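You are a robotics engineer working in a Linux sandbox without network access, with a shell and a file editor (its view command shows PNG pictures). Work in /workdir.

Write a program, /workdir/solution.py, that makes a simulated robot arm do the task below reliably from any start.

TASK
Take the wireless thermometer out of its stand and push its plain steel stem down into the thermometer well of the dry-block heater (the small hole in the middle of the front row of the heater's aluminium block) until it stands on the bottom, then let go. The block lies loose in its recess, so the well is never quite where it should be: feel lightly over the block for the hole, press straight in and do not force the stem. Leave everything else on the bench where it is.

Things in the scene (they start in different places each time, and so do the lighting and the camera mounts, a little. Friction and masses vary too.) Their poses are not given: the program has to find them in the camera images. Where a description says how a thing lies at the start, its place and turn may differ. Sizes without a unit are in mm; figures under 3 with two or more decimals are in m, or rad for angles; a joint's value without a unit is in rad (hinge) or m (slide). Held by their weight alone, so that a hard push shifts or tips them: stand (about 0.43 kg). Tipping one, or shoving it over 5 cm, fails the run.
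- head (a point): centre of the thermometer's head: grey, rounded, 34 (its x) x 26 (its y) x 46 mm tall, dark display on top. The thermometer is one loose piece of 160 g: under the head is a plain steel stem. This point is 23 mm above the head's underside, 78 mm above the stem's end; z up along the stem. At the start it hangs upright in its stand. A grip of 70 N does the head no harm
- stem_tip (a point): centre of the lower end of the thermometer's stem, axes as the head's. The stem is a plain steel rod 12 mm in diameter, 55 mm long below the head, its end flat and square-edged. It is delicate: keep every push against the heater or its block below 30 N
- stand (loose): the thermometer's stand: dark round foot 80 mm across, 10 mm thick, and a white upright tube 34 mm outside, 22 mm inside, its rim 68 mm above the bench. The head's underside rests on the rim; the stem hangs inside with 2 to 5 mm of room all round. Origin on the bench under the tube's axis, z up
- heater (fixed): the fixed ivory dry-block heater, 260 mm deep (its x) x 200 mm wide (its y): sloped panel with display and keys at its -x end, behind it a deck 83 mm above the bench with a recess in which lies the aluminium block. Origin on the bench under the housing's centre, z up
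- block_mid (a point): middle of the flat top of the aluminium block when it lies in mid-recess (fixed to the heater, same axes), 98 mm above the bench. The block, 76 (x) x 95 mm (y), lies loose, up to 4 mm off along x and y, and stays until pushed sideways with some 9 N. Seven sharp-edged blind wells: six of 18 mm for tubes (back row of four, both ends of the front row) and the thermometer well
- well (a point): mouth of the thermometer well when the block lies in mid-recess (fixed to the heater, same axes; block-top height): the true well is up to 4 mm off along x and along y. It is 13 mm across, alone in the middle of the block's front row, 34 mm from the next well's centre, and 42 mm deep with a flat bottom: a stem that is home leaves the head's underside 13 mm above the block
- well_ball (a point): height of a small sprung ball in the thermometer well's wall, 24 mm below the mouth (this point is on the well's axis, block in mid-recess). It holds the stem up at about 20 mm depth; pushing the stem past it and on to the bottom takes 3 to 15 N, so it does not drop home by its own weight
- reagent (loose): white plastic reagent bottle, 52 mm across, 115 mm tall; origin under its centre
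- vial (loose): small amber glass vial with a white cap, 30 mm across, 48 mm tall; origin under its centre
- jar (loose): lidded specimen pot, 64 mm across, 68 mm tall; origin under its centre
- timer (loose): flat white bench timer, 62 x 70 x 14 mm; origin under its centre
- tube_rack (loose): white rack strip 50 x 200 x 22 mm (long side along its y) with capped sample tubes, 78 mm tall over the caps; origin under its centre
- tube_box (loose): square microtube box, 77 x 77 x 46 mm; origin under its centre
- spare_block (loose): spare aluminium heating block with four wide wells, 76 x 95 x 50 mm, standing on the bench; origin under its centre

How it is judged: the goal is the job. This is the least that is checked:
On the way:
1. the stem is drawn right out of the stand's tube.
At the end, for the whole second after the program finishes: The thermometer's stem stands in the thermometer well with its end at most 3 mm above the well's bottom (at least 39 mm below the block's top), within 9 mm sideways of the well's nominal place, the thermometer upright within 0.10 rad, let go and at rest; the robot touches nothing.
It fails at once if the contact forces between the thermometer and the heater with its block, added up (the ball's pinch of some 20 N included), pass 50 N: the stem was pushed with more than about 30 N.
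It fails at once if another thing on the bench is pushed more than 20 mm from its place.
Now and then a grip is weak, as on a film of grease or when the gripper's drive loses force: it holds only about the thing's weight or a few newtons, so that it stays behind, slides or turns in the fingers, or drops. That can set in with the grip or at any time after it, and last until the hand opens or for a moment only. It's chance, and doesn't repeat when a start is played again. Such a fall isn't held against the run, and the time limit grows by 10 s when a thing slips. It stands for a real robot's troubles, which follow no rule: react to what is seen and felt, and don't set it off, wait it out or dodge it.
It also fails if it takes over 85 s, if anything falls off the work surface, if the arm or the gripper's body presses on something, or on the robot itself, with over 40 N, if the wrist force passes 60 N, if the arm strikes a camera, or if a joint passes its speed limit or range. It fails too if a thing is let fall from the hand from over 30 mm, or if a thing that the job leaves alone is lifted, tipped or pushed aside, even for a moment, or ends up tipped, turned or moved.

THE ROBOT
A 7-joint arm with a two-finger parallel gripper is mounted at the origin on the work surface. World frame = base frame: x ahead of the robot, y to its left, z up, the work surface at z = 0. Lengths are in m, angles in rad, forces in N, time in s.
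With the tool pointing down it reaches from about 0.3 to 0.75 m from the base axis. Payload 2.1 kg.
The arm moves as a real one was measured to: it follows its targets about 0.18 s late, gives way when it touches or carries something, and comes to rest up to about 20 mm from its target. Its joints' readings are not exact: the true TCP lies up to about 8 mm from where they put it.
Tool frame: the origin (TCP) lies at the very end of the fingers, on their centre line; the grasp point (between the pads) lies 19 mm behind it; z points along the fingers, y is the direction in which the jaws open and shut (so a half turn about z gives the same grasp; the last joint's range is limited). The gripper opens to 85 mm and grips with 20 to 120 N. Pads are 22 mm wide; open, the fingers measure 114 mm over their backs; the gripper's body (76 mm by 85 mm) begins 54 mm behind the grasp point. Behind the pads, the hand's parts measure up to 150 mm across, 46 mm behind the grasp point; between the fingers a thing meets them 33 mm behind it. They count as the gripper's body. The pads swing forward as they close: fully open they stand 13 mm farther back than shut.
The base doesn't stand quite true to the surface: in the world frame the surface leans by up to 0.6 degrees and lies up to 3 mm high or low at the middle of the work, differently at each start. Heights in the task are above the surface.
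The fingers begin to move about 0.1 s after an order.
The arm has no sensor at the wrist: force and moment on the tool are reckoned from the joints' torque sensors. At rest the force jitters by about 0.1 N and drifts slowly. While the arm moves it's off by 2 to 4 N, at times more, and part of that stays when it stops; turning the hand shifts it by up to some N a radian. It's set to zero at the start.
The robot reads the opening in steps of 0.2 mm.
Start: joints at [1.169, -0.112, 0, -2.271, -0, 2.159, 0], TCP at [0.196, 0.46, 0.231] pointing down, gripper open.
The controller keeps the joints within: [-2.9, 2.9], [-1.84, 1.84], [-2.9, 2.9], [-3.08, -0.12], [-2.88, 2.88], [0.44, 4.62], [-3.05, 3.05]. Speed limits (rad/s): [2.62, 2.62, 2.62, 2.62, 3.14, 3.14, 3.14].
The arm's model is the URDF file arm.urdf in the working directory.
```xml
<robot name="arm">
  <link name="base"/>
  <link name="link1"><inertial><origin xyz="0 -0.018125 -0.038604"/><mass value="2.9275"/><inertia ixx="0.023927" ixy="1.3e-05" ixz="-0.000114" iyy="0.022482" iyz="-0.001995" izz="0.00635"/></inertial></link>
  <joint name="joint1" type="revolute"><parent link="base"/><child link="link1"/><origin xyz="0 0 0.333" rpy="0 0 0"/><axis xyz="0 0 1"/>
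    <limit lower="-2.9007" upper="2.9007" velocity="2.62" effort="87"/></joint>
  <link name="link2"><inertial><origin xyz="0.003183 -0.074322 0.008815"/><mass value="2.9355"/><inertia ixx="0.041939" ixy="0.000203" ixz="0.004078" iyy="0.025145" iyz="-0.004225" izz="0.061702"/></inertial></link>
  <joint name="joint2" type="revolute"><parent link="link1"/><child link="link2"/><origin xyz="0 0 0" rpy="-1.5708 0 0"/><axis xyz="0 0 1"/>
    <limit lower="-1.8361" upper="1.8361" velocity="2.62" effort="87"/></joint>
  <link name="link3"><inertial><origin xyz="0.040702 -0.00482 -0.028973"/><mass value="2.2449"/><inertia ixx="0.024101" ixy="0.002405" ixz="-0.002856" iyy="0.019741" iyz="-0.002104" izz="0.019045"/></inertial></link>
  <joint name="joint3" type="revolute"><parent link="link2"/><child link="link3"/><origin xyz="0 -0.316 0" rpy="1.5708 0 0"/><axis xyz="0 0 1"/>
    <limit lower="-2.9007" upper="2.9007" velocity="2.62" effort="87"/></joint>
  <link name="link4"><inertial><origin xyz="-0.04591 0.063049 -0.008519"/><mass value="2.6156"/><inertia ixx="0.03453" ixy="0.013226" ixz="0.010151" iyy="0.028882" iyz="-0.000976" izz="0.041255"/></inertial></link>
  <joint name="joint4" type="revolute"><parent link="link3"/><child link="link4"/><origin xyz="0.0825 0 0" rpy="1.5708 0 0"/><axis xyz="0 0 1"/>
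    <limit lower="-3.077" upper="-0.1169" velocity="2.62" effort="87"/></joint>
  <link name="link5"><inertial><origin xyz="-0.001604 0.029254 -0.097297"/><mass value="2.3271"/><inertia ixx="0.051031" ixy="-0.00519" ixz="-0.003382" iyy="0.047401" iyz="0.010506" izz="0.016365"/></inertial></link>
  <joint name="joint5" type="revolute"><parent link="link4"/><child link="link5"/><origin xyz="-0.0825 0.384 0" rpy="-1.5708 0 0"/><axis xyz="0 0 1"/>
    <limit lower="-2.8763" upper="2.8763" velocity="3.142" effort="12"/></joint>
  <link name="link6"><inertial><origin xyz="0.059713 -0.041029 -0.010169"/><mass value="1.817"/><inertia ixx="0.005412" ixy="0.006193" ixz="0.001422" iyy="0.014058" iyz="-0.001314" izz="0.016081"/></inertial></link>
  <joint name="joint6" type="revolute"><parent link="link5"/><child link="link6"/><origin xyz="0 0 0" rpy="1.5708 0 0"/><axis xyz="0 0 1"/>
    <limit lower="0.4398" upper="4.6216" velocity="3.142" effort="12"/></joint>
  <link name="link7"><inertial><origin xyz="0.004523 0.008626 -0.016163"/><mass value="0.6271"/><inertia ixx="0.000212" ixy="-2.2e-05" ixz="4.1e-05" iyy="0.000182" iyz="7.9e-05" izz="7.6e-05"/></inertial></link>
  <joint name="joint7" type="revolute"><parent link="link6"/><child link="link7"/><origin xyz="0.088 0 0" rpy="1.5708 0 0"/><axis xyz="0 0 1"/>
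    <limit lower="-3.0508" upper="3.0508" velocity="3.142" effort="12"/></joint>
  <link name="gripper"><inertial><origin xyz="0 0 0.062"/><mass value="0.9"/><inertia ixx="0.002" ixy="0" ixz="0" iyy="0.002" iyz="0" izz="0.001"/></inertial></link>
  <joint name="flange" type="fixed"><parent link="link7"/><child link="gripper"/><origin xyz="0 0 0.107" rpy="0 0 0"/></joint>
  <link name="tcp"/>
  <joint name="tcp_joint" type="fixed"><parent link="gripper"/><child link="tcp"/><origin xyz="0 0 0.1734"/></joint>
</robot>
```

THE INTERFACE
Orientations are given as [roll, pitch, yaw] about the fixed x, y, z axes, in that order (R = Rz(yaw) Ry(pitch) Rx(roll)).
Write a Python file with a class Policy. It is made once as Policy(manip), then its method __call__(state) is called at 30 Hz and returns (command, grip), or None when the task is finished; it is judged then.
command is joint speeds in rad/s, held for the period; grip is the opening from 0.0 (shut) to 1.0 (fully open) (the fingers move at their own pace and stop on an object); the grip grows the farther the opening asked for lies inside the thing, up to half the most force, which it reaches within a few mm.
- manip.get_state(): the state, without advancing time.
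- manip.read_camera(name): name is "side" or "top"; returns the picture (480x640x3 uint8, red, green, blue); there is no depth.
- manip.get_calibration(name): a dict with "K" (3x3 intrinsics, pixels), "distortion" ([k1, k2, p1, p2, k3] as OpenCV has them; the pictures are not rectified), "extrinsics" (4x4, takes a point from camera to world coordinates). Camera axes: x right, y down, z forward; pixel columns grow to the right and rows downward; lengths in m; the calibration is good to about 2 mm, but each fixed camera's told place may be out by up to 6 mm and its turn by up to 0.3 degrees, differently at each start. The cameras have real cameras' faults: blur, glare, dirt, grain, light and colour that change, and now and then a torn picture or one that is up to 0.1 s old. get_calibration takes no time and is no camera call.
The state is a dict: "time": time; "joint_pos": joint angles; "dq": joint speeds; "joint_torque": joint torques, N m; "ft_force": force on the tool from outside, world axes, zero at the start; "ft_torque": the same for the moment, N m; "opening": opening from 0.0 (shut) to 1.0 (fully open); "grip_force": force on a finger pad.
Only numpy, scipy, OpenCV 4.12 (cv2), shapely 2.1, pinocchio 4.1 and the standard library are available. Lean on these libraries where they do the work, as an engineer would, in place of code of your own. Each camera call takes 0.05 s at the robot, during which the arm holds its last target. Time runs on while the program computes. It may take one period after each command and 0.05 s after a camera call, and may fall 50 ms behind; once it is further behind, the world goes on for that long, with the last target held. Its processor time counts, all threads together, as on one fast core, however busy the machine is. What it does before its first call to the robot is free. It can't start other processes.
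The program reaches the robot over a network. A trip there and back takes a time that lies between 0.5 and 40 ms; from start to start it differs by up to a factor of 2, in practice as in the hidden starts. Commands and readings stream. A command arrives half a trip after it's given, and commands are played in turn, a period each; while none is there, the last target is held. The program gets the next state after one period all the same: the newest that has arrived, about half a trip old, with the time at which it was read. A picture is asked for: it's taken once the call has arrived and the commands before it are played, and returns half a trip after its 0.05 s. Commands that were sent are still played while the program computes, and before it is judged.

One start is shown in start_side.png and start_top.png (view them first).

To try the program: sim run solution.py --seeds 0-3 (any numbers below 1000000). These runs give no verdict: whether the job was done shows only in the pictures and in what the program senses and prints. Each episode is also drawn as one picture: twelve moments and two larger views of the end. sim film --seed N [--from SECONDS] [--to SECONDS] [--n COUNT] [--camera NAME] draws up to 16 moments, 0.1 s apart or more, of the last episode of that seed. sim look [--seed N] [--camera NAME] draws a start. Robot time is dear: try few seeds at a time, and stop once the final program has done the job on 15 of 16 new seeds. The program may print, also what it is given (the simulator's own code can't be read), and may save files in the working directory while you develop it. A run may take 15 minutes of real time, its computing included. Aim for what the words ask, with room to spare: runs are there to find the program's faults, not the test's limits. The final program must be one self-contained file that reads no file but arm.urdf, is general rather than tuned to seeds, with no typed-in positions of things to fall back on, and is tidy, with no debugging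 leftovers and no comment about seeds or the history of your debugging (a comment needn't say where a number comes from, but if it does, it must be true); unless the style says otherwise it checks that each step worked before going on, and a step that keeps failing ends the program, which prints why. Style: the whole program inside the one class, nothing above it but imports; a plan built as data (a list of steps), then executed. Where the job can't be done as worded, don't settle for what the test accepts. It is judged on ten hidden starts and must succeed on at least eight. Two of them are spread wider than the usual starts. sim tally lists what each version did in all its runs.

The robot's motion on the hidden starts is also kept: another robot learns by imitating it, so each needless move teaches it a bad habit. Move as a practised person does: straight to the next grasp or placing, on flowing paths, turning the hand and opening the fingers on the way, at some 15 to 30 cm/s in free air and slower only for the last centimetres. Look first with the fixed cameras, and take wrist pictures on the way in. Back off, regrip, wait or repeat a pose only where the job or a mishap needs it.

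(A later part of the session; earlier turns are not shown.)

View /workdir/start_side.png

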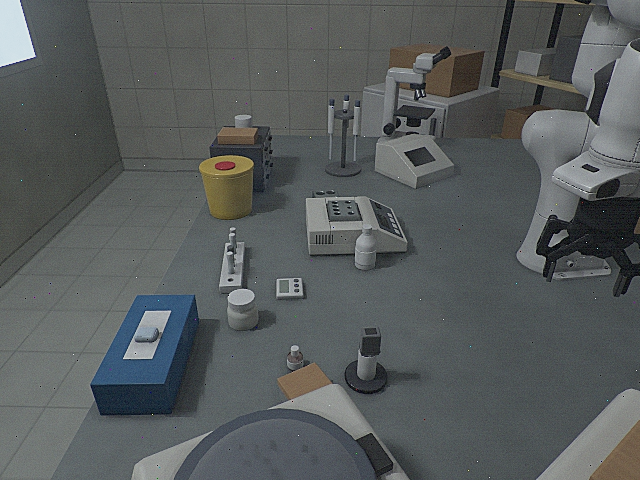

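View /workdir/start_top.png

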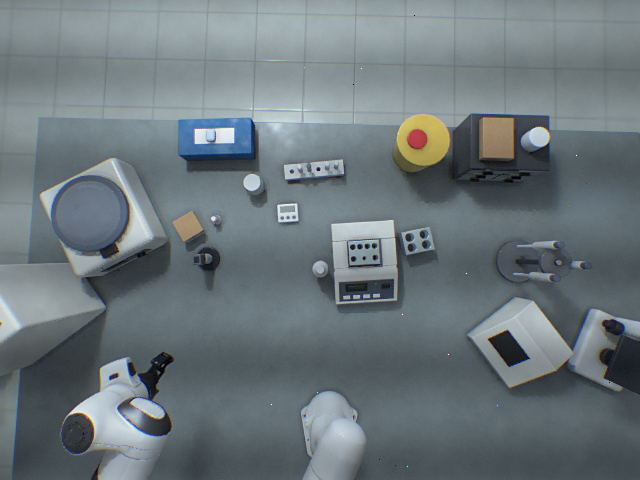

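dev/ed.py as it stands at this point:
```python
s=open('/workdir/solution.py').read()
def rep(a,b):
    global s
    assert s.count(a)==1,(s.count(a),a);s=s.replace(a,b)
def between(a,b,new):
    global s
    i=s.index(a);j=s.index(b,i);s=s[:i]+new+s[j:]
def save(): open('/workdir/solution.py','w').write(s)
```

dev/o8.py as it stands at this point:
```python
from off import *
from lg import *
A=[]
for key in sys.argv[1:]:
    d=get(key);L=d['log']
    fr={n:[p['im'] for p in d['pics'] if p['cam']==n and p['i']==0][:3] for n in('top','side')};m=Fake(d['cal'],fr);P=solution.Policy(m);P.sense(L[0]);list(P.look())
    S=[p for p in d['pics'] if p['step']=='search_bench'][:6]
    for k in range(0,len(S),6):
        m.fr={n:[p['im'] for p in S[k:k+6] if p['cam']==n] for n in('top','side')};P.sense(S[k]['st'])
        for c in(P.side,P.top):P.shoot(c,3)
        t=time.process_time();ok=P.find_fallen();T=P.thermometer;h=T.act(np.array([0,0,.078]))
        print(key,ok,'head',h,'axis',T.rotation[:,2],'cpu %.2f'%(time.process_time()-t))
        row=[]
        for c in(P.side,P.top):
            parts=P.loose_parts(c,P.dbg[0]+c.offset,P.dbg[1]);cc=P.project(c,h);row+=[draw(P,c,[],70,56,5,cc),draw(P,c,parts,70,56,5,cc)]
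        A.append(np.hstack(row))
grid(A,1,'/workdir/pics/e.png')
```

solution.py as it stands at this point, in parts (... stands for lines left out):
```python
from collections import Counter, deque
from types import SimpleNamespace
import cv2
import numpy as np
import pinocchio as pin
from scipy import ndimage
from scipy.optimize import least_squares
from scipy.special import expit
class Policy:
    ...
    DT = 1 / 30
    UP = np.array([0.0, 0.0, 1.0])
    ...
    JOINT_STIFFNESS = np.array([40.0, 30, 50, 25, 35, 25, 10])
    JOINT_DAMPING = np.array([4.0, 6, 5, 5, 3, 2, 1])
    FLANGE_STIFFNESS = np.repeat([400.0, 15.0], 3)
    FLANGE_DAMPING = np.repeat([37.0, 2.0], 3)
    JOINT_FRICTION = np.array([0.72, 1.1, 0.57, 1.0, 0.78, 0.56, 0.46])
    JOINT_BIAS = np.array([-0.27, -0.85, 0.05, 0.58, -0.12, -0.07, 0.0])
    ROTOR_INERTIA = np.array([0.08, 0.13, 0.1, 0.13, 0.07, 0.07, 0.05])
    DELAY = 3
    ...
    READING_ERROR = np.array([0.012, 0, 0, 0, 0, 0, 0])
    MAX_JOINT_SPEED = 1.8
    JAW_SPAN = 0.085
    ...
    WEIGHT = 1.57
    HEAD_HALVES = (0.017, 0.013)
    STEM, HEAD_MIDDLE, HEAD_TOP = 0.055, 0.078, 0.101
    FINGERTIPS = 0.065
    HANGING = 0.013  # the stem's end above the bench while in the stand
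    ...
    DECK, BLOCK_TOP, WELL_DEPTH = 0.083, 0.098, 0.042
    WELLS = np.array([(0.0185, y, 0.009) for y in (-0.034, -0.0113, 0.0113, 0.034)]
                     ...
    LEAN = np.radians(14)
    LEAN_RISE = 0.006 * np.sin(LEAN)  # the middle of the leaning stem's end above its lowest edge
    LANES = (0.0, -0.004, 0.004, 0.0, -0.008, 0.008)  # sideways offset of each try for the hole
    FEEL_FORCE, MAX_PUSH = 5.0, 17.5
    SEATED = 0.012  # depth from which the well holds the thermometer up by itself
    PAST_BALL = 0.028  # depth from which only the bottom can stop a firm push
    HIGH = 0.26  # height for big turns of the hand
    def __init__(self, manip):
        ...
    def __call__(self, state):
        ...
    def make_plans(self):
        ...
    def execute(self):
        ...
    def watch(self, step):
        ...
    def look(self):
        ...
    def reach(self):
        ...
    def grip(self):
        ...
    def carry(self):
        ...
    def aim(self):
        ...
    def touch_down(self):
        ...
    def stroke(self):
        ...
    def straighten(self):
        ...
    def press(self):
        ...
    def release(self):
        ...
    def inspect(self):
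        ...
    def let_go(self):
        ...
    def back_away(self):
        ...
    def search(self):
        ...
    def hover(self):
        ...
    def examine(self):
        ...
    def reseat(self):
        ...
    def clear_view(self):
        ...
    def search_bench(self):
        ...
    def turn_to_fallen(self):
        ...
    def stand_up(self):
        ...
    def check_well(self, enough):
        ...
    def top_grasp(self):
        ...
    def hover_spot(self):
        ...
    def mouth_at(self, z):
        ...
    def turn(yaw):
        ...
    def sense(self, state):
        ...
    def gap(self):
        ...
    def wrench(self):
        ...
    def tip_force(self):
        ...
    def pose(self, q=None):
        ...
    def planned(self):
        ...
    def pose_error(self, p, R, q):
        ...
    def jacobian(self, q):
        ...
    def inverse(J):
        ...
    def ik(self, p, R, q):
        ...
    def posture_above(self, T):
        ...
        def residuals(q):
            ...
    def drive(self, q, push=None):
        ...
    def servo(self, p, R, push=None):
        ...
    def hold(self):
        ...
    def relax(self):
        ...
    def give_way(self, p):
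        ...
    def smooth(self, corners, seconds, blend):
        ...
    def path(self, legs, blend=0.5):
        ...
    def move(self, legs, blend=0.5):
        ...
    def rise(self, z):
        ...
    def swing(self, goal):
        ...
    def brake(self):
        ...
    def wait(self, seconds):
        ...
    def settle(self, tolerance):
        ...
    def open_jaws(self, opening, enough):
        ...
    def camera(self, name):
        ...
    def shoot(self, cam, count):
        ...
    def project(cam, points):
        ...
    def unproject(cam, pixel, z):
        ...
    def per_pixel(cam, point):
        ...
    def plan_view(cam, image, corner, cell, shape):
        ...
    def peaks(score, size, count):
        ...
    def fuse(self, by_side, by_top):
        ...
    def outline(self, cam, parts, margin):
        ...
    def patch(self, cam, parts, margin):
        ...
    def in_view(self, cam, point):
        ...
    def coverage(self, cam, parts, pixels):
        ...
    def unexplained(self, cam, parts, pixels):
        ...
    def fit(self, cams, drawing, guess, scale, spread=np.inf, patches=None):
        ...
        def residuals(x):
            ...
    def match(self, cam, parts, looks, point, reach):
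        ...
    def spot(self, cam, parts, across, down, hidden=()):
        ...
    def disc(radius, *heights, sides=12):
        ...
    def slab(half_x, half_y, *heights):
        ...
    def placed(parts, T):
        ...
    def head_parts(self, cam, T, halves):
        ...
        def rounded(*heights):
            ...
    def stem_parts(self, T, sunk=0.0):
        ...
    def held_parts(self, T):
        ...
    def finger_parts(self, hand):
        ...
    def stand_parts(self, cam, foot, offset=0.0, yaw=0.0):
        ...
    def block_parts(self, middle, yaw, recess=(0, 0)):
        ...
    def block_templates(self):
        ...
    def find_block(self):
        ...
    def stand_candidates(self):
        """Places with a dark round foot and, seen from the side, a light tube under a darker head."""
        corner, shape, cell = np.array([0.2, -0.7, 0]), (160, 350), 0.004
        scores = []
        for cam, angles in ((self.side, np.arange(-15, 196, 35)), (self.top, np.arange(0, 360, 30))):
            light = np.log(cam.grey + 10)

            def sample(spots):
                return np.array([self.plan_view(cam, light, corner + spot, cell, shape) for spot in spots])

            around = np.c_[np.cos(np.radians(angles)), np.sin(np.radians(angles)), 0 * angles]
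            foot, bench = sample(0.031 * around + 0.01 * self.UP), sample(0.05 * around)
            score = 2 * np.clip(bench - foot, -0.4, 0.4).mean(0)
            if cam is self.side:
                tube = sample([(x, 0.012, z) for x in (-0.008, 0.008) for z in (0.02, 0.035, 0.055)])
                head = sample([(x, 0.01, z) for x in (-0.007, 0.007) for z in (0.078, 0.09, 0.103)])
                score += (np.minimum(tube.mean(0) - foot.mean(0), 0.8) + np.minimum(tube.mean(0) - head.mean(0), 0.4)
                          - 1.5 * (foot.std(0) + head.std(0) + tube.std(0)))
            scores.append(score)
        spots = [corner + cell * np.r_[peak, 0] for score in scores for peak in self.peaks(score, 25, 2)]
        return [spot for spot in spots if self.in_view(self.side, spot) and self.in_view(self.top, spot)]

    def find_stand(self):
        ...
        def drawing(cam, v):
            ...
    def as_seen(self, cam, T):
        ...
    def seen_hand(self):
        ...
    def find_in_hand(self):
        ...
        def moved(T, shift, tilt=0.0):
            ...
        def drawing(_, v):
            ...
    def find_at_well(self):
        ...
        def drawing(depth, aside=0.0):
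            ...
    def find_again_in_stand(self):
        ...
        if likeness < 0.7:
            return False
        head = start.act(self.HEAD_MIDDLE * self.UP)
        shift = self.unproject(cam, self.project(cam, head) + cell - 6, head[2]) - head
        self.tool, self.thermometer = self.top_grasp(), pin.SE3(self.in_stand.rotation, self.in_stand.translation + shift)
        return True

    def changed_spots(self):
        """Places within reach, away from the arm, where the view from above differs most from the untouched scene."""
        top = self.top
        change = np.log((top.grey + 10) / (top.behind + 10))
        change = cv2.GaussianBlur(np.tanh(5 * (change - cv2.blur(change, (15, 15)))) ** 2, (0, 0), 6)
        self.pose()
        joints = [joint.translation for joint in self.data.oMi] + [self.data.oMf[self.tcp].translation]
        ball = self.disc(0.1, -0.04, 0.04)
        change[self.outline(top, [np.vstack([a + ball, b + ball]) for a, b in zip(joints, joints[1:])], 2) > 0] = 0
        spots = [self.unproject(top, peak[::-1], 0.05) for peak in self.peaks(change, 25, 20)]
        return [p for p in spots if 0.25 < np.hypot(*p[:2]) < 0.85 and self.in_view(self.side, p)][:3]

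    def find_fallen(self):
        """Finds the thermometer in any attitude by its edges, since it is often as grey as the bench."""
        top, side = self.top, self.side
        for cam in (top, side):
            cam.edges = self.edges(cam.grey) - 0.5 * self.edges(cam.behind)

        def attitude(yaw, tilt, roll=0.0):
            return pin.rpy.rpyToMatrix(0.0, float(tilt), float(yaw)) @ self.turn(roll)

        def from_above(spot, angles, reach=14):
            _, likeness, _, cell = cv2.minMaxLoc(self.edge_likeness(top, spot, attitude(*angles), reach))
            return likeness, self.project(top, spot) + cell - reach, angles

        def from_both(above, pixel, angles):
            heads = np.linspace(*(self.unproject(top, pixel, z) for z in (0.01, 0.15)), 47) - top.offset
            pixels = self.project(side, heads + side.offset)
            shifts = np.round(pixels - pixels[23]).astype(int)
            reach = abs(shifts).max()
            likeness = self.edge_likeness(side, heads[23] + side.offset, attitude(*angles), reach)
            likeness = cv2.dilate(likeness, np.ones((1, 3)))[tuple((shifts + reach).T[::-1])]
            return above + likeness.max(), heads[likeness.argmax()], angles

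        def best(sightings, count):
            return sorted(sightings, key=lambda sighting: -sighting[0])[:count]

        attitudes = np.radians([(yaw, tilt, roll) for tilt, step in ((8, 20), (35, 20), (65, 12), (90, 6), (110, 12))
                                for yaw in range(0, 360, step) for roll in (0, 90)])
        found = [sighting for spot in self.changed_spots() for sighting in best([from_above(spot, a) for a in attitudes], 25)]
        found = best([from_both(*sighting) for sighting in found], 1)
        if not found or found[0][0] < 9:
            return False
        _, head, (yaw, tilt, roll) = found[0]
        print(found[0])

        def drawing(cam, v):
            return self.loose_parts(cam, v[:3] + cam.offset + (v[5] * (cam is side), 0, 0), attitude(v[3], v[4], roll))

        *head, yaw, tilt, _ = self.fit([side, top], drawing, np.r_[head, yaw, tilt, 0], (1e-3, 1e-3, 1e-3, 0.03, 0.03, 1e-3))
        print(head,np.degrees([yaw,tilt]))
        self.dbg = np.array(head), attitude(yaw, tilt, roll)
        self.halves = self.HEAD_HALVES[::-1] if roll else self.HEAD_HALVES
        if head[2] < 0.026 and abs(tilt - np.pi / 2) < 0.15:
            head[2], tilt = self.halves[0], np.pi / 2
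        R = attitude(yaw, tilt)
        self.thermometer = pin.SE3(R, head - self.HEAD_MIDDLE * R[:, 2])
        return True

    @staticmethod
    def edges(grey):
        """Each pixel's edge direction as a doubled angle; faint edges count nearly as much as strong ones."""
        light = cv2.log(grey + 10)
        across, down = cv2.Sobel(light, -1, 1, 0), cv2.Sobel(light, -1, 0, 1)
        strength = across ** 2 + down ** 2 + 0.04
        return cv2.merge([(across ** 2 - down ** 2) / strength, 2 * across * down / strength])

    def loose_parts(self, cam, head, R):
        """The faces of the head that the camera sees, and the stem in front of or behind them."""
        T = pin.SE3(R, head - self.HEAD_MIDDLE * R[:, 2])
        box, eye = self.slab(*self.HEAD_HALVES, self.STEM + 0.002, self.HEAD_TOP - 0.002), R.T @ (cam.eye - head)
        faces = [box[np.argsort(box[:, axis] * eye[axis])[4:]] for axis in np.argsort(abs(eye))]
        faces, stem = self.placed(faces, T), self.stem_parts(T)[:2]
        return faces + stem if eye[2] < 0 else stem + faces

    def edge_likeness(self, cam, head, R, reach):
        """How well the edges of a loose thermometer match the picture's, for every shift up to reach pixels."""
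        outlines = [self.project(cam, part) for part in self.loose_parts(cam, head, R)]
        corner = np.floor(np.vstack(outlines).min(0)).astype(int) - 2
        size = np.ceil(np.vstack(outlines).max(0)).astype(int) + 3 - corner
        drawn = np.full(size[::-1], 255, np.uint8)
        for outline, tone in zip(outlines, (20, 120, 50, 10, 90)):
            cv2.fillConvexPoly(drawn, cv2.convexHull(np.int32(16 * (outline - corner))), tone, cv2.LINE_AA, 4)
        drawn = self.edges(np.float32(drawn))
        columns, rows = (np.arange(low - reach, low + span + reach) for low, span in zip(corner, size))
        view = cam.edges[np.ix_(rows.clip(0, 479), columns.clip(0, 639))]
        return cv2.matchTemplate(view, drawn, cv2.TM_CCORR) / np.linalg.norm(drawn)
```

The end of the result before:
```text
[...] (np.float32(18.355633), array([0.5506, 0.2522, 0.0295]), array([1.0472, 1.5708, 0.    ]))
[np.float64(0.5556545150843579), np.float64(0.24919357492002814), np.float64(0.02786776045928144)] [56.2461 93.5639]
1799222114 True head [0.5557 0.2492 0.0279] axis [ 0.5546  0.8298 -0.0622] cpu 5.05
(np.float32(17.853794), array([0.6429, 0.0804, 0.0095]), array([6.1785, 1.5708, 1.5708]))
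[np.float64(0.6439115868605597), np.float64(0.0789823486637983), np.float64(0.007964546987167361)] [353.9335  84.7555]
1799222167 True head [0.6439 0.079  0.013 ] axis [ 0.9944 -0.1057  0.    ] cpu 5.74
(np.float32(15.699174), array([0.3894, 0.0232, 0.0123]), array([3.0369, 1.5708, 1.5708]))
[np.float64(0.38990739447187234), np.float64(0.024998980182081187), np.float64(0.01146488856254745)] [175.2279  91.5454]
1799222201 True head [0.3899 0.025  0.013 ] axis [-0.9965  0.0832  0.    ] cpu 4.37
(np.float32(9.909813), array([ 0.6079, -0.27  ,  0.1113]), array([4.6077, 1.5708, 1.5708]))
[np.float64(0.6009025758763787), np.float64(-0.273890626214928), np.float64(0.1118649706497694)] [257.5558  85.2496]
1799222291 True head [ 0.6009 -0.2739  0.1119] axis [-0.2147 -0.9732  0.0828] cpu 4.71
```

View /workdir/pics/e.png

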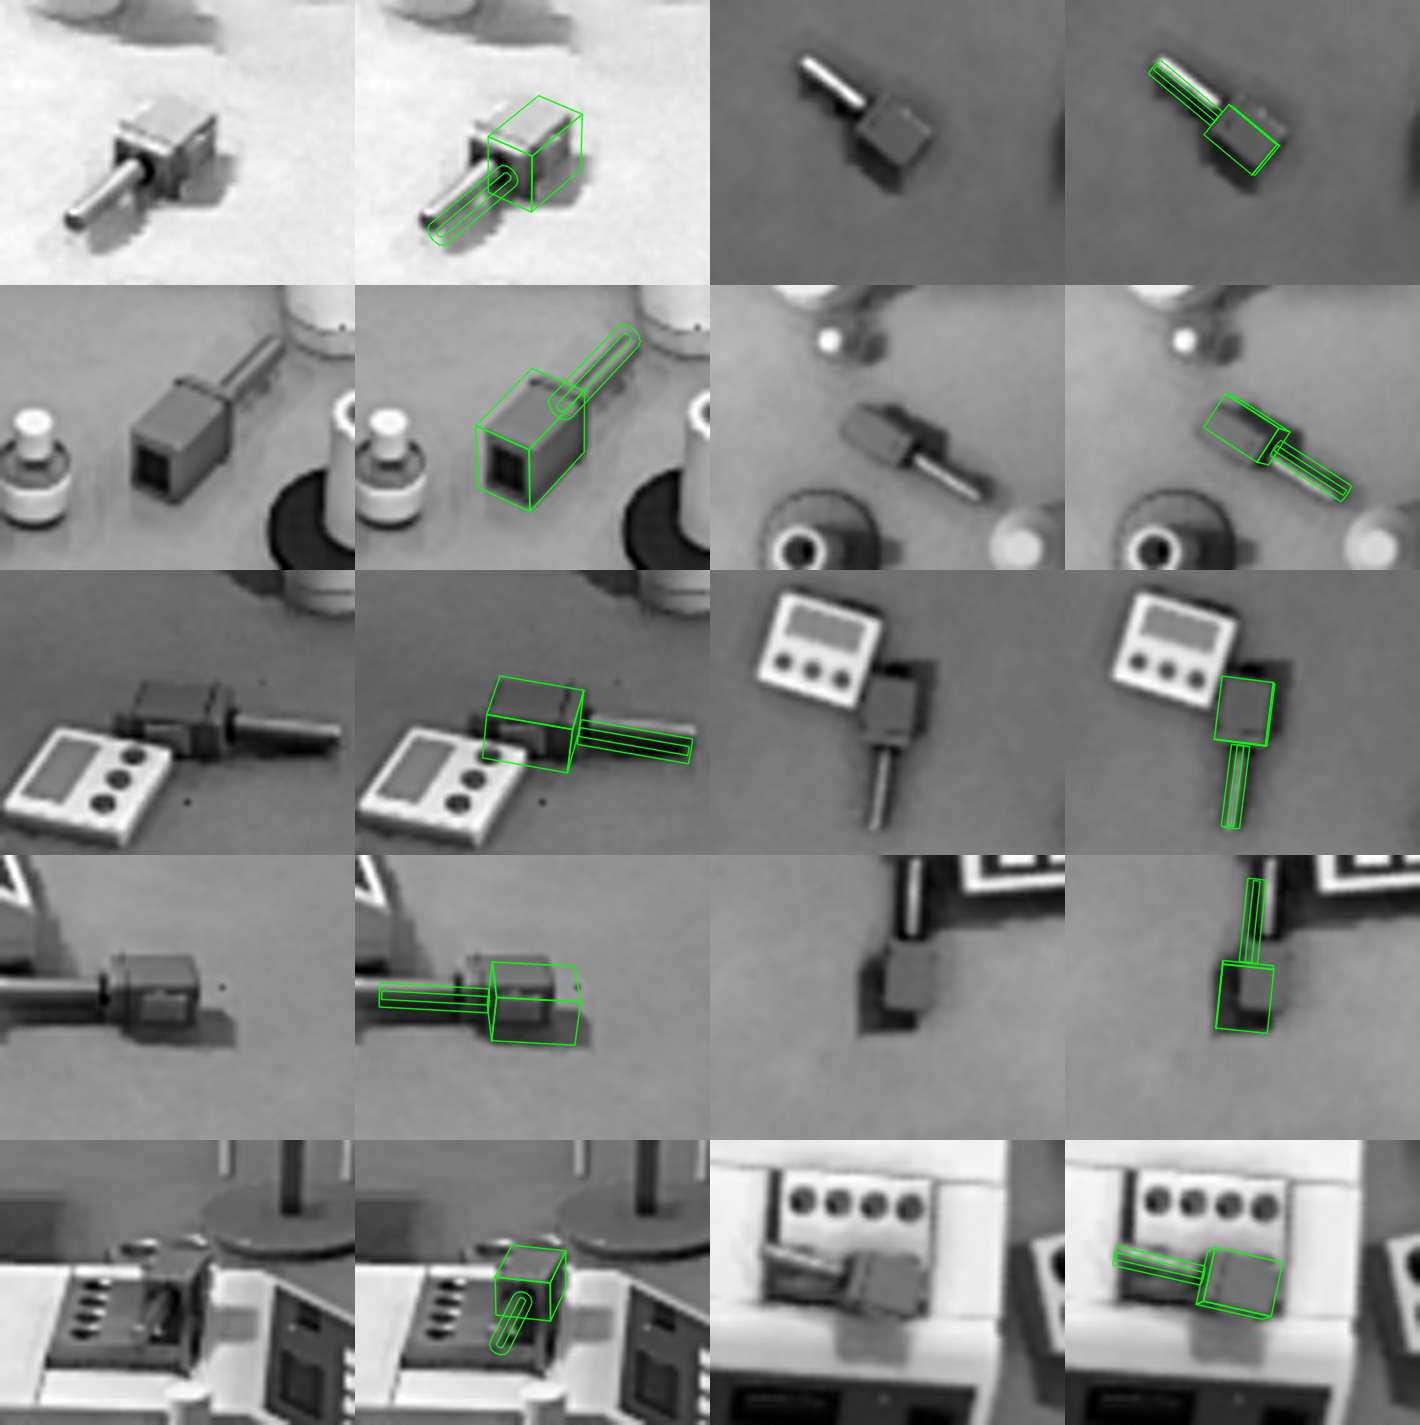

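```bash
cd /workdir/dev && python3 - <<'EOF'
from ed import *
import ed
between("        print(found[0])\n","        self.halves = self.HEAD_HALVES[::-1] if roll","""        print(found[0][:2],np.degrees(found[0][2]))
        self.dbg = np.array(head), attitude(yaw, tilt, roll)
""")
rep("""            cam.edges = self.edges(cam.grey) - 0.5 * self.edges(cam.behind)
""","""            cam.edges = self.edges(cam.grey) - 0.5 * self.edges(cam.behind)
""")
rep('''        """Each pixel's edge direction as a doubled angle; faint edges count nearly as much as strong ones."""''',
'''        """Each pixel's edge direction as a doubled angle, faint edges counting nearly in full, and any thin glint."""''')
rep("""        return cv2.merge([(across ** 2 - down ** 2) / strength, 2 * across * down / strength])
""","""        glint = np.minimum(GL * cv2.morphologyEx(light, cv2.MORPH_TOPHAT, np.ones((5, 5))), GM)
        return cv2.merge([(across ** 2 - down ** 2) / strength, 2 * across * down / strength, glint])
""")
rep("(20, 120, 50, 10, 90)","self.tones(cam, head, R)")
ed.s+='''
    def tones(self, cam, head, R):
        return (60, 30, 90, 50, 200) if R[:, 2] @ (cam.eye - head) < 0 else (50, 200, 60, 30, 90)
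GL, GM = 6, 2
'''
save()
EOF
OMP_NUM_THREADS=1 python3 -m cProfile -s tottime o8.py 1799221722 1799222114 1799222167 1799222201 1799222291 | head -32
```

View /workdir/pics/e.png

```text
(np.float32(22.411388), array([0.4991, 0.0881, 0.0103])) [234.  90.   0.]
1799221722 True head [0.4991 0.0881 0.017 ] axis [-0.5878 -0.809   0.    ] cpu 7.14
(np.float32(20.45622), array([0.5506, 0.2581, 0.0325])) [60. 90.  0.]
1799222114 True head [0.5506 0.2581 0.0325] axis [0.5   0.866 0.   ] cpu 6.81
(np.float32(18.790857), array([0.6463, 0.0772, 0.0095])) [354.  90.  90.]
1799222167 True head [0.6463 0.0772 0.013 ] axis [ 0.9945 -0.1045  0.    ] cpu 6.23
(np.float32(25.312136), array([0.4027, 0.0168, 0.0123])) [174.  90.  90.]
1799222201 True head [0.4027 0.0168 0.013 ] axis [-0.9945  0.1045  0.    ] cpu 7.46
(np.float32(12.67181), array([ 0.6114, -0.2762,  0.0656])) [264. 110.  90.]
1799222291 True head [ 0.6114 -0.2762  0.0656] axis [-0.0982 -0.9345 -0.342 ] cpu 10.03
         3551552 function calls (3533434 primitive calls) in 43.022 seconds

   Ordered by: internal time

   ncalls  tottime  percall  cumtime  percall filename:lineno(function)
     5484   32.740    0.006   32.740    0.006 {matchTemplate}
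     5055    0.966    0.000   36.908    0.007 solution.py:978(edge_likeness)
    60926    0.861    0.000    1.158    0.000 _index_tricks_impl.py:344(__getitem__)
      924    0.502    0.001    0.818    0.001 solution.py:620(coverage)
     5065    0.406    0.000    2.355    0.000 solution.py:970(loose_parts)
    38108    0.388    0.000    0.388    0.000 solution.py:567(project)
    19195    0.354    0.000    1.697    0.000 solution.py:694(disc)
     5075    0.283    0.000    0.969    0.000 solution.py:961(edges)
    31588    0.248    0.000    0.248    0.000 {method 'reduce' of 'numpy.ufunc' objects}
    11079    0.238    0.000    0.238    0.000 solution.py:704(placed)
    32914    0.233    0.000    0.233    0.000 {convexHull}
     5075    0.208    0.000    0.208    0.000 {morphologyEx}
     4680    0.189    0.000   33.017    0.007 solution.py:929(from_above)
       20    0.184    0.009    0.184    0.009 {method 'partition' of 'numpy.ndarray' objects}
    10150    0.178    0.000    0.178    0.000 {Sobel}
    93/89    0.167    0.002    0.174    0.002 {built-in method _imp.create_dynamic}
   255405    0.156    0.000    0.157    0.000 {built-in method numpy.array}
```

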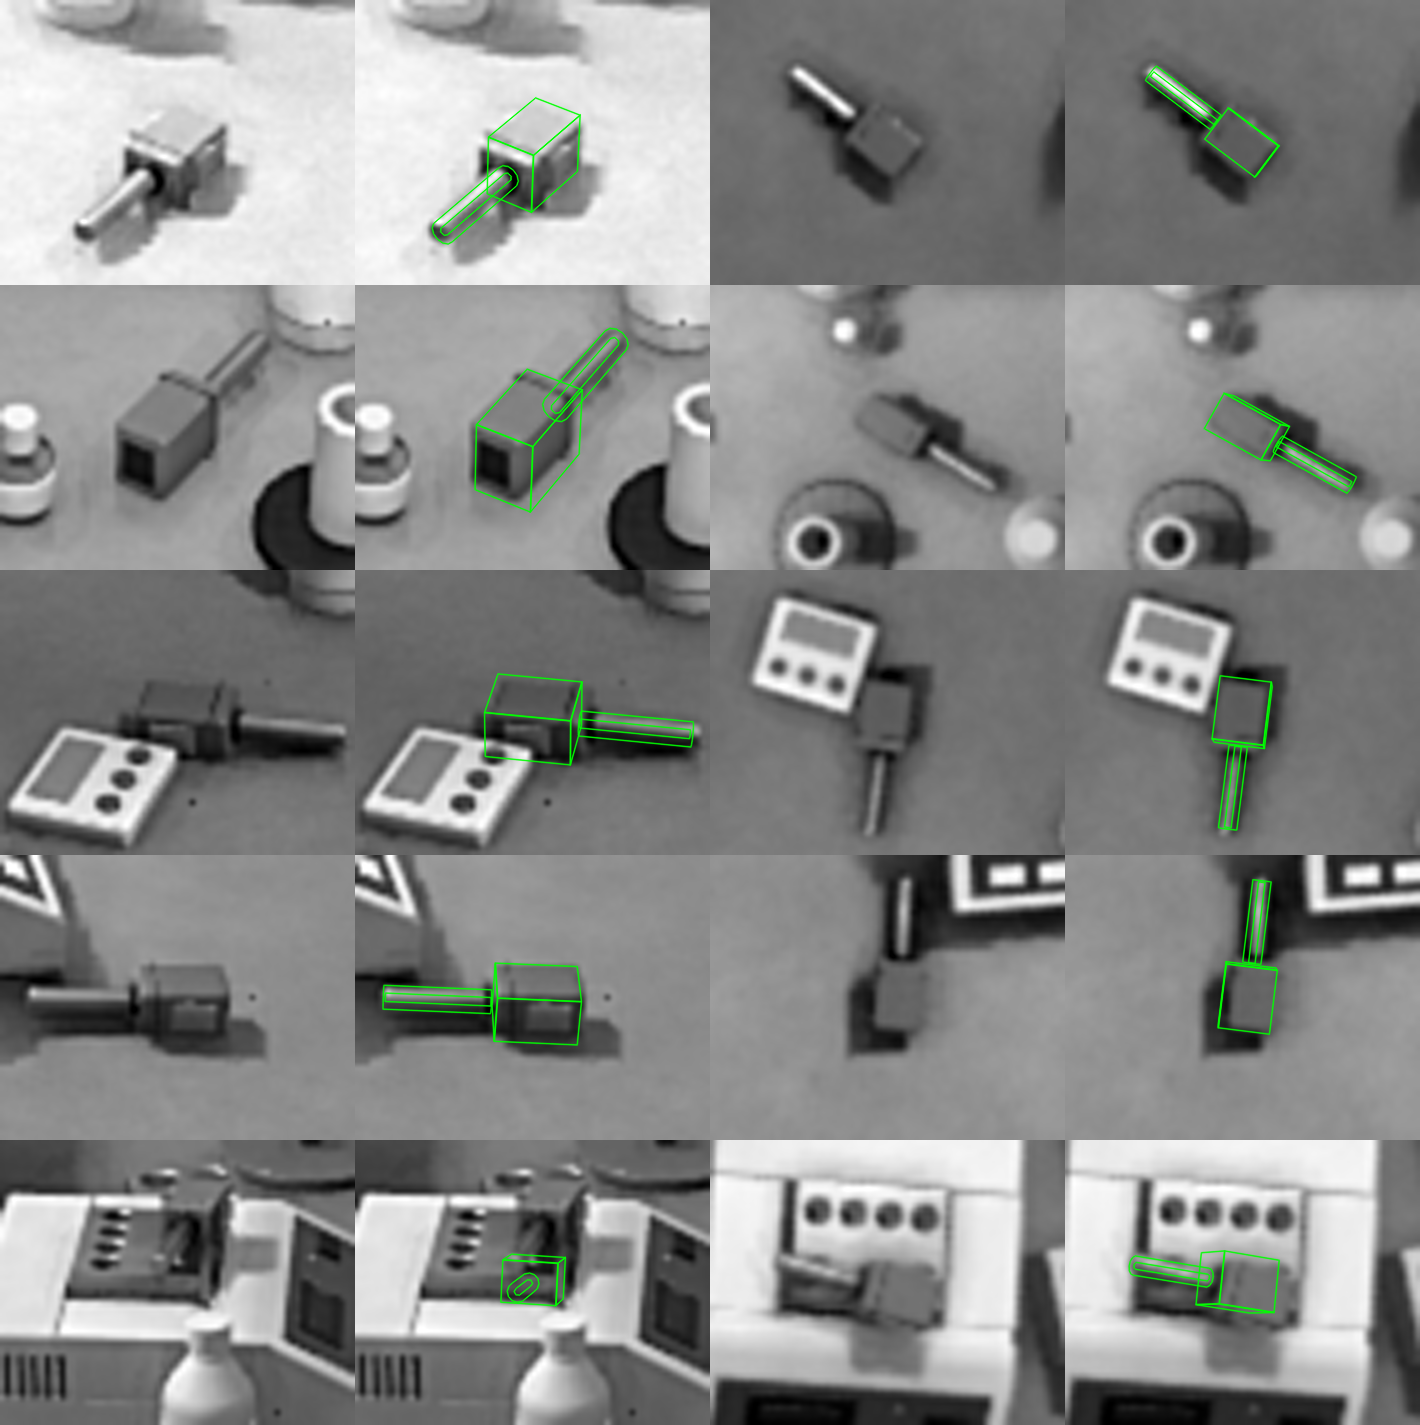

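```bash
cd /workdir/dev && python3 - <<'EOF'
from ed import *
import ed
i=ed.s.index("    def find_fallen(self")
ed.s=ed.s[:i]+'''    def find_fallen(self):
        """Finds the thermometer in any attitude by its edges, since it is often as grey as the bench."""
        top, side = self.top, self.side
        for cam in (top, side):
            cam.edges = self.edges(cam.grey) - 0.5 * self.edges(cam.behind)

        def attitude(yaw, tilt, roll=0):
            return pin.rpy.rpyToMatrix(*np.radians([0, tilt, yaw])) @ self.turn(np.radians(roll))

        def from_above(spot, angles, reach=14):
            _, likeness, _, cell = cv2.minMaxLoc(self.edge_likeness(top, spot, attitude(*angles), reach))
            return likeness + (angles[1] == 90), self.project(top, spot) + cell - reach, angles

        def from_both(above, pixel, angles):
            on_heater = np.linalg.norm(self.unproject(top, pixel, self.BLOCK_TOP) - self.well) < 0.07
            ends = (self.unproject(top, pixel, z) for z in (0.01 + self.DECK * on_heater, 0.16))
            heads = np.linspace(*ends, 51) - top.offset
            pixels = self.project(side, heads + side.offset)
            shifts = np.round(pixels - pixels[25]).astype(int)
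            reach = abs(shifts).max()
            likeness = self.edge_likeness(side, heads[25] + side.offset, attitude(*angles), reach)
            likeness = cv2.dilate(likeness, np.ones((1, 3)))[tuple((shifts + reach).T[::-1])]
            return above + likeness.max(), heads[likeness.argmax()], angles

        def best(sightings, count):
            return sorted(sightings, key=lambda sighting: -sighting[0])[:count]

        attitudes = [(yaw, tilt, roll) for tilt, step in ((8, 20), (35, 20), (65, 12), (90, 6), (110, 12))
                     for yaw in range(0, 360, step) for roll in (0, 90)]
        found = [from_both(*sighting) for spot in self.changed_spots()
                 for sighting in best([from_above(spot, angles) for angles in attitudes], 25)]
        print([(round(float(f[0]),1),f[1].round(3),f[2]) for f in best(found,2)],[(round(float(f[0]),1),f[1].round(3),f[2]) for f in best(found,999) if np.linalg.norm(f[1]-best(found,1)[0][1])>.025][:1])
        if not found or best(found, 1)[0][0] < 10:
            return False
        _, head, (yaw, tilt, roll) = best(found, 1)[0]
        self.dbg = np.array(head), attitude(yaw, tilt, roll)
        self.halves = self.HEAD_HALVES[::-1] if roll else self.HEAD_HALVES
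        if tilt == 90 and head[2] < 0.04:
            head[2] = self.halves[0]
        R = attitude(yaw, tilt)
        self.thermometer = pin.SE3(R, head - self.HEAD_MIDDLE * R[:, 2])
        return True

    @staticmethod
    def edges(grey):
        """Each pixel's edge direction as a doubled angle, faint edges counting nearly in full, and any thin glint."""
        light = cv2.log(grey + 10)
        across, down = cv2.Sobel(light, -1, 1, 0), cv2.Sobel(light, -1, 0, 1)
        strength = across ** 2 + down ** 2 + 0.04
        glint = np.minimum(6 * cv2.morphologyEx(light, cv2.MORPH_TOPHAT, np.ones((5, 5))), 2)
        return np.array([(across ** 2 - down ** 2) / strength, 2 * across * down / strength, glint])

    def loose_parts(self, cam, head, R):
        """With their grey tones: the faces of the head that the camera sees, and the stem before or behind them."""
        T = pin.SE3(R, head - self.HEAD_MIDDLE * R[:, 2])
        box, eye = self.slab(*self.HEAD_HALVES, self.STEM + 0.002, self.HEAD_TOP - 0.002), R.T @ (cam.eye - head)
        faces = [box[np.argsort(box[:, axis] * eye[axis])[4:]] for axis in np.argsort(abs(eye))]
        faces, stem = list(zip(self.placed(faces, T), (60, 30, 90))), list(zip(self.stem_parts(T), (50, 200)))
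        return faces + stem if eye[2] < 0 else stem + faces

    def edge_likeness(self, cam, head, R, reach):
        """How well the edges of a loose thermometer match the picture's, for every shift up to reach pixels."""
        outlines = [(self.project(cam, part), tone) for part, tone in self.loose_parts(cam, head, R)]
        u, v, width, height = cv2.boundingRect(np.float32(np.vstack([outline for outline, _ in outlines])))
        u, v, width, height = u - 3, v - 3, width + 7, height + 7
        drawn = np.full((height, width), 255, np.uint8)
        for outline, tone in outlines:
            cv2.fillConvexPoly(drawn, cv2.convexHull(np.int32(16 * (outline - (u, v)))), tone, cv2.LINE_AA, 4)
        drawn = self.edges(np.float32(drawn))
        size, middle = (width + 2 * reach, height + 2 * reach), (u + (width - 1) / 2, v + (height - 1) / 2)
        return sum(cv2.matchTemplate(cv2.getRectSubPix(seen, size, middle), plane, cv2.TM_CCORR)
                   for seen, plane in zip(cam.edges, drawn)) / np.linalg.norm(drawn)
'''
save()
EOF
sed -i 's/parts=P.loose_parts(c,P.dbg\[0\]+c.offset,P.dbg\[1\])/parts=[a for a,_ in P.loose_parts(c,P.dbg[0]+c.offset,P.dbg[1])]/' o8.py
OMP_NUM_THREADS=1 python3 o8.py 1799221722 1799222114 1799222167 1799222201 1799222291 | head -32
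```

View /workdir/pics/e.png

```text
[(24.8, array([0.499, 0.088, 0.01 ]), (234, 90, 0)), (24.3, array([0.499, 0.088, 0.01 ]), (234, 90, 90))] [(17.4, array([0.562, 0.173, 0.019]), (54, 90, 0))]
1799221722 True head [0.4991 0.0881 0.017 ] axis [-0.5878 -0.809   0.    ] cpu 4.34
[(22.1, array([0.547, 0.255, 0.032]), (60, 90, 0)), (21.5, array([0.554, 0.252, 0.032]), (54, 90, 90))] [(14.8, array([0.5  , 0.18 , 0.038]), (234, 90, 0))]
1799222114 True head [0.5473 0.255  0.017 ] axis [0.5   0.866 0.   ] cpu 5.18
[(21.4, array([0.646, 0.084, 0.013]), (0, 90, 90)), (21.4, array([0.646, 0.077, 0.01 ]), (354, 90, 90))] [(12.2, array([0.628, 0.072, 0.061]), (348, 110, 0))]
1799222167 True head [0.6459 0.0837 0.013 ] axis [1. 0. 0.] cpu 4.82
[(27.5, array([0.403, 0.017, 0.012]), (174, 90, 90)), (27.3, array([0.406, 0.024, 0.015]), (168, 90, 90))] [(18.5, array([0.405, 0.024, 0.039]), (168, 65, 0))]
1799222201 True head [0.4027 0.0168 0.013 ] axis [-0.9945  0.1045  0.    ] cpu 5.19
[(13.2, array([0.511, 0.328, 0.059]), (66, 90, 90)), (12.9, array([0.504, 0.327, 0.05 ]), (72, 90, 0))] [(12.3, array([ 0.606, -0.273,  0.099]), (258, 90, 0))]
1799222291 True head [0.5107 0.328  0.0589] axis [0.4067 0.9135 0.    ] cpu 6.27
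```

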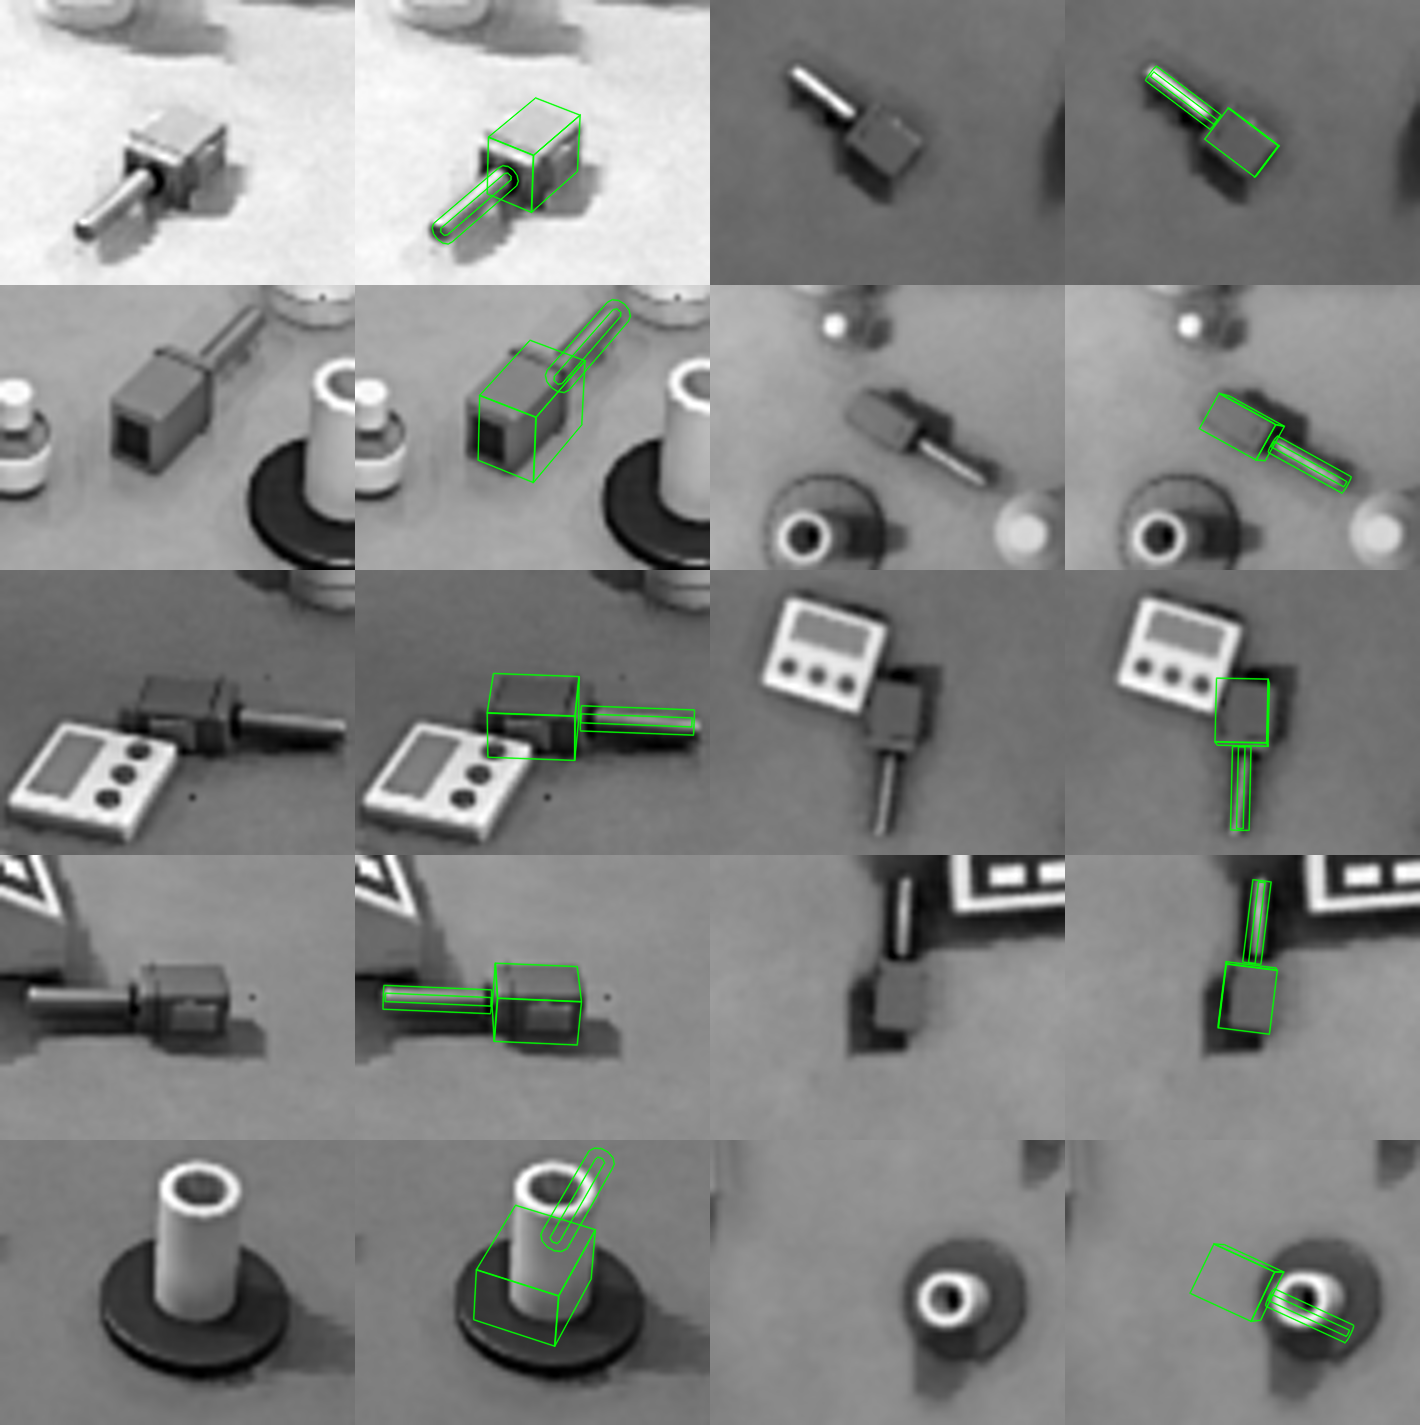

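```bash
cd /workdir/dev && python3 - <<'EOF'
from ed import *
import ed
between("    def changed_spots(self)","        def attitude(",'''    def changed(self, cam):
        """From 0 to 1, how much each pixel differs from the untouched scene, but for the arm and the stand's rim."""
        change = np.log((cam.grey + 10) / (cam.behind + 10))
        change = np.tanh(8 * (change - cv2.blur(change, (15, 15)))) ** 2
        self.pose()
        joints = [joint.translation for joint in self.data.oMi] + [self.data.oMf[self.tcp].translation]
        ball = self.disc(0.1, -0.04, 0.04)
        arm = [np.vstack([a + ball, b + ball]) for a, b in zip(joints, joints[1:])]
        gone = self.head_parts(cam, self.as_seen(cam, self.in_stand), self.HEAD_HALVES)
        return change * (self.outline(cam, arm + gone, 2) == 0)

    def find_fallen(self):
        """Finds the thermometer in any attitude by its edges, since it is often as grey as the bench."""
        top, side = self.top, self.side
        for cam in (top, side):
            cam.edges = self.edges(cam.grey) * cv2.dilate(self.changed(cam), np.ones((3, 3)))
        peaks = self.peaks(cv2.GaussianBlur(self.changed(top), (0, 0), 6), 25, 20)
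        spots = [self.unproject(top, peak[::-1], 0.05) for peak in peaks]
        spots = [p for p in spots if 0.25 < np.hypot(*p[:2]) < 0.85 and self.in_view(side, p)][:2]
        print(np.round(spots,3).tolist())

''')
rep("for spot in self.changed_spots()","for spot in spots")
save()
EOF
OMP_NUM_THREADS=1 python3 o8.py 1799221722 1799222114 1799222167 1799222201 1799222291 | head -32
```

View /workdir/pics/e.png

```text
[[0.509, 0.12, 0.05], [0.464, 0.322, 0.05]]
[(23.2, array([0.499, 0.088, 0.01 ]), (234, 90, 0)), (22.8, array([0.499, 0.088, 0.01 ]), (234, 90, 90))] [(15.6, array([0.555, 0.17 , 0.016]), (60, 90, 90))]
1799221722 True head [0.4991 0.0881 0.017 ] axis [-0.5878 -0.809   0.    ] cpu 3.19
[[0.545, 0.218, 0.05], [0.261, -0.549, 0.05]]
[(18.5, array([0.554, 0.252, 0.029]), (54, 90, 0)), (18.3, array([0.554, 0.252, 0.032]), (54, 90, 90))] [(13.0, array([0.5  , 0.18 , 0.038]), (234, 90, 0))]
1799222114 True head [0.5539 0.2522 0.017 ] axis [0.5878 0.809  0.    ] cpu 4.34
[[0.663, 0.078, 0.05], [0.572, 0.272, 0.05]]
[(20.2, array([0.646, 0.077, 0.01 ]), (252, 90, 90)), (19.8, array([0.625, 0.117, 0.01 ]), (162, 90, 90))] [(19.8, array([0.625, 0.117, 0.01 ]), (162, 90, 90))]
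1799222167 True head [0.6463 0.0772 0.013 ] axis [-0.309  -0.9511  0.    ] cpu 3.54
[[0.638, 0.017, 0.05], [0.391, 0.031, 0.05]]
[(26.8, array([0.41 , 0.01 , 0.015]), (180, 90, 0)), (26.8, array([0.406, 0.024, 0.015]), (168, 90, 90))] [(19.1, array([0.401, 0.024, 0.039]), (168, 65, 90))]
1799222201 True head [0.4096 0.0104 0.017 ] axis [-1.  0.  0.] cpu 3.36
[[0.593, -0.278, 0.05], [0.419, 0.307, 0.05]]
[(17.2, array([ 0.606, -0.277,  0.099]), (276, 90, 0)), (17.2, array([ 0.599, -0.277,  0.107]), (270, 90, 90))] [(15.5, array([ 0.596, -0.257,  0.147]), (260, 35, 0))]
1799222291 True head [ 0.6057 -0.2766  0.0992] axis [ 0.1045 -0.9945  0.    ] cpu 3.41
```

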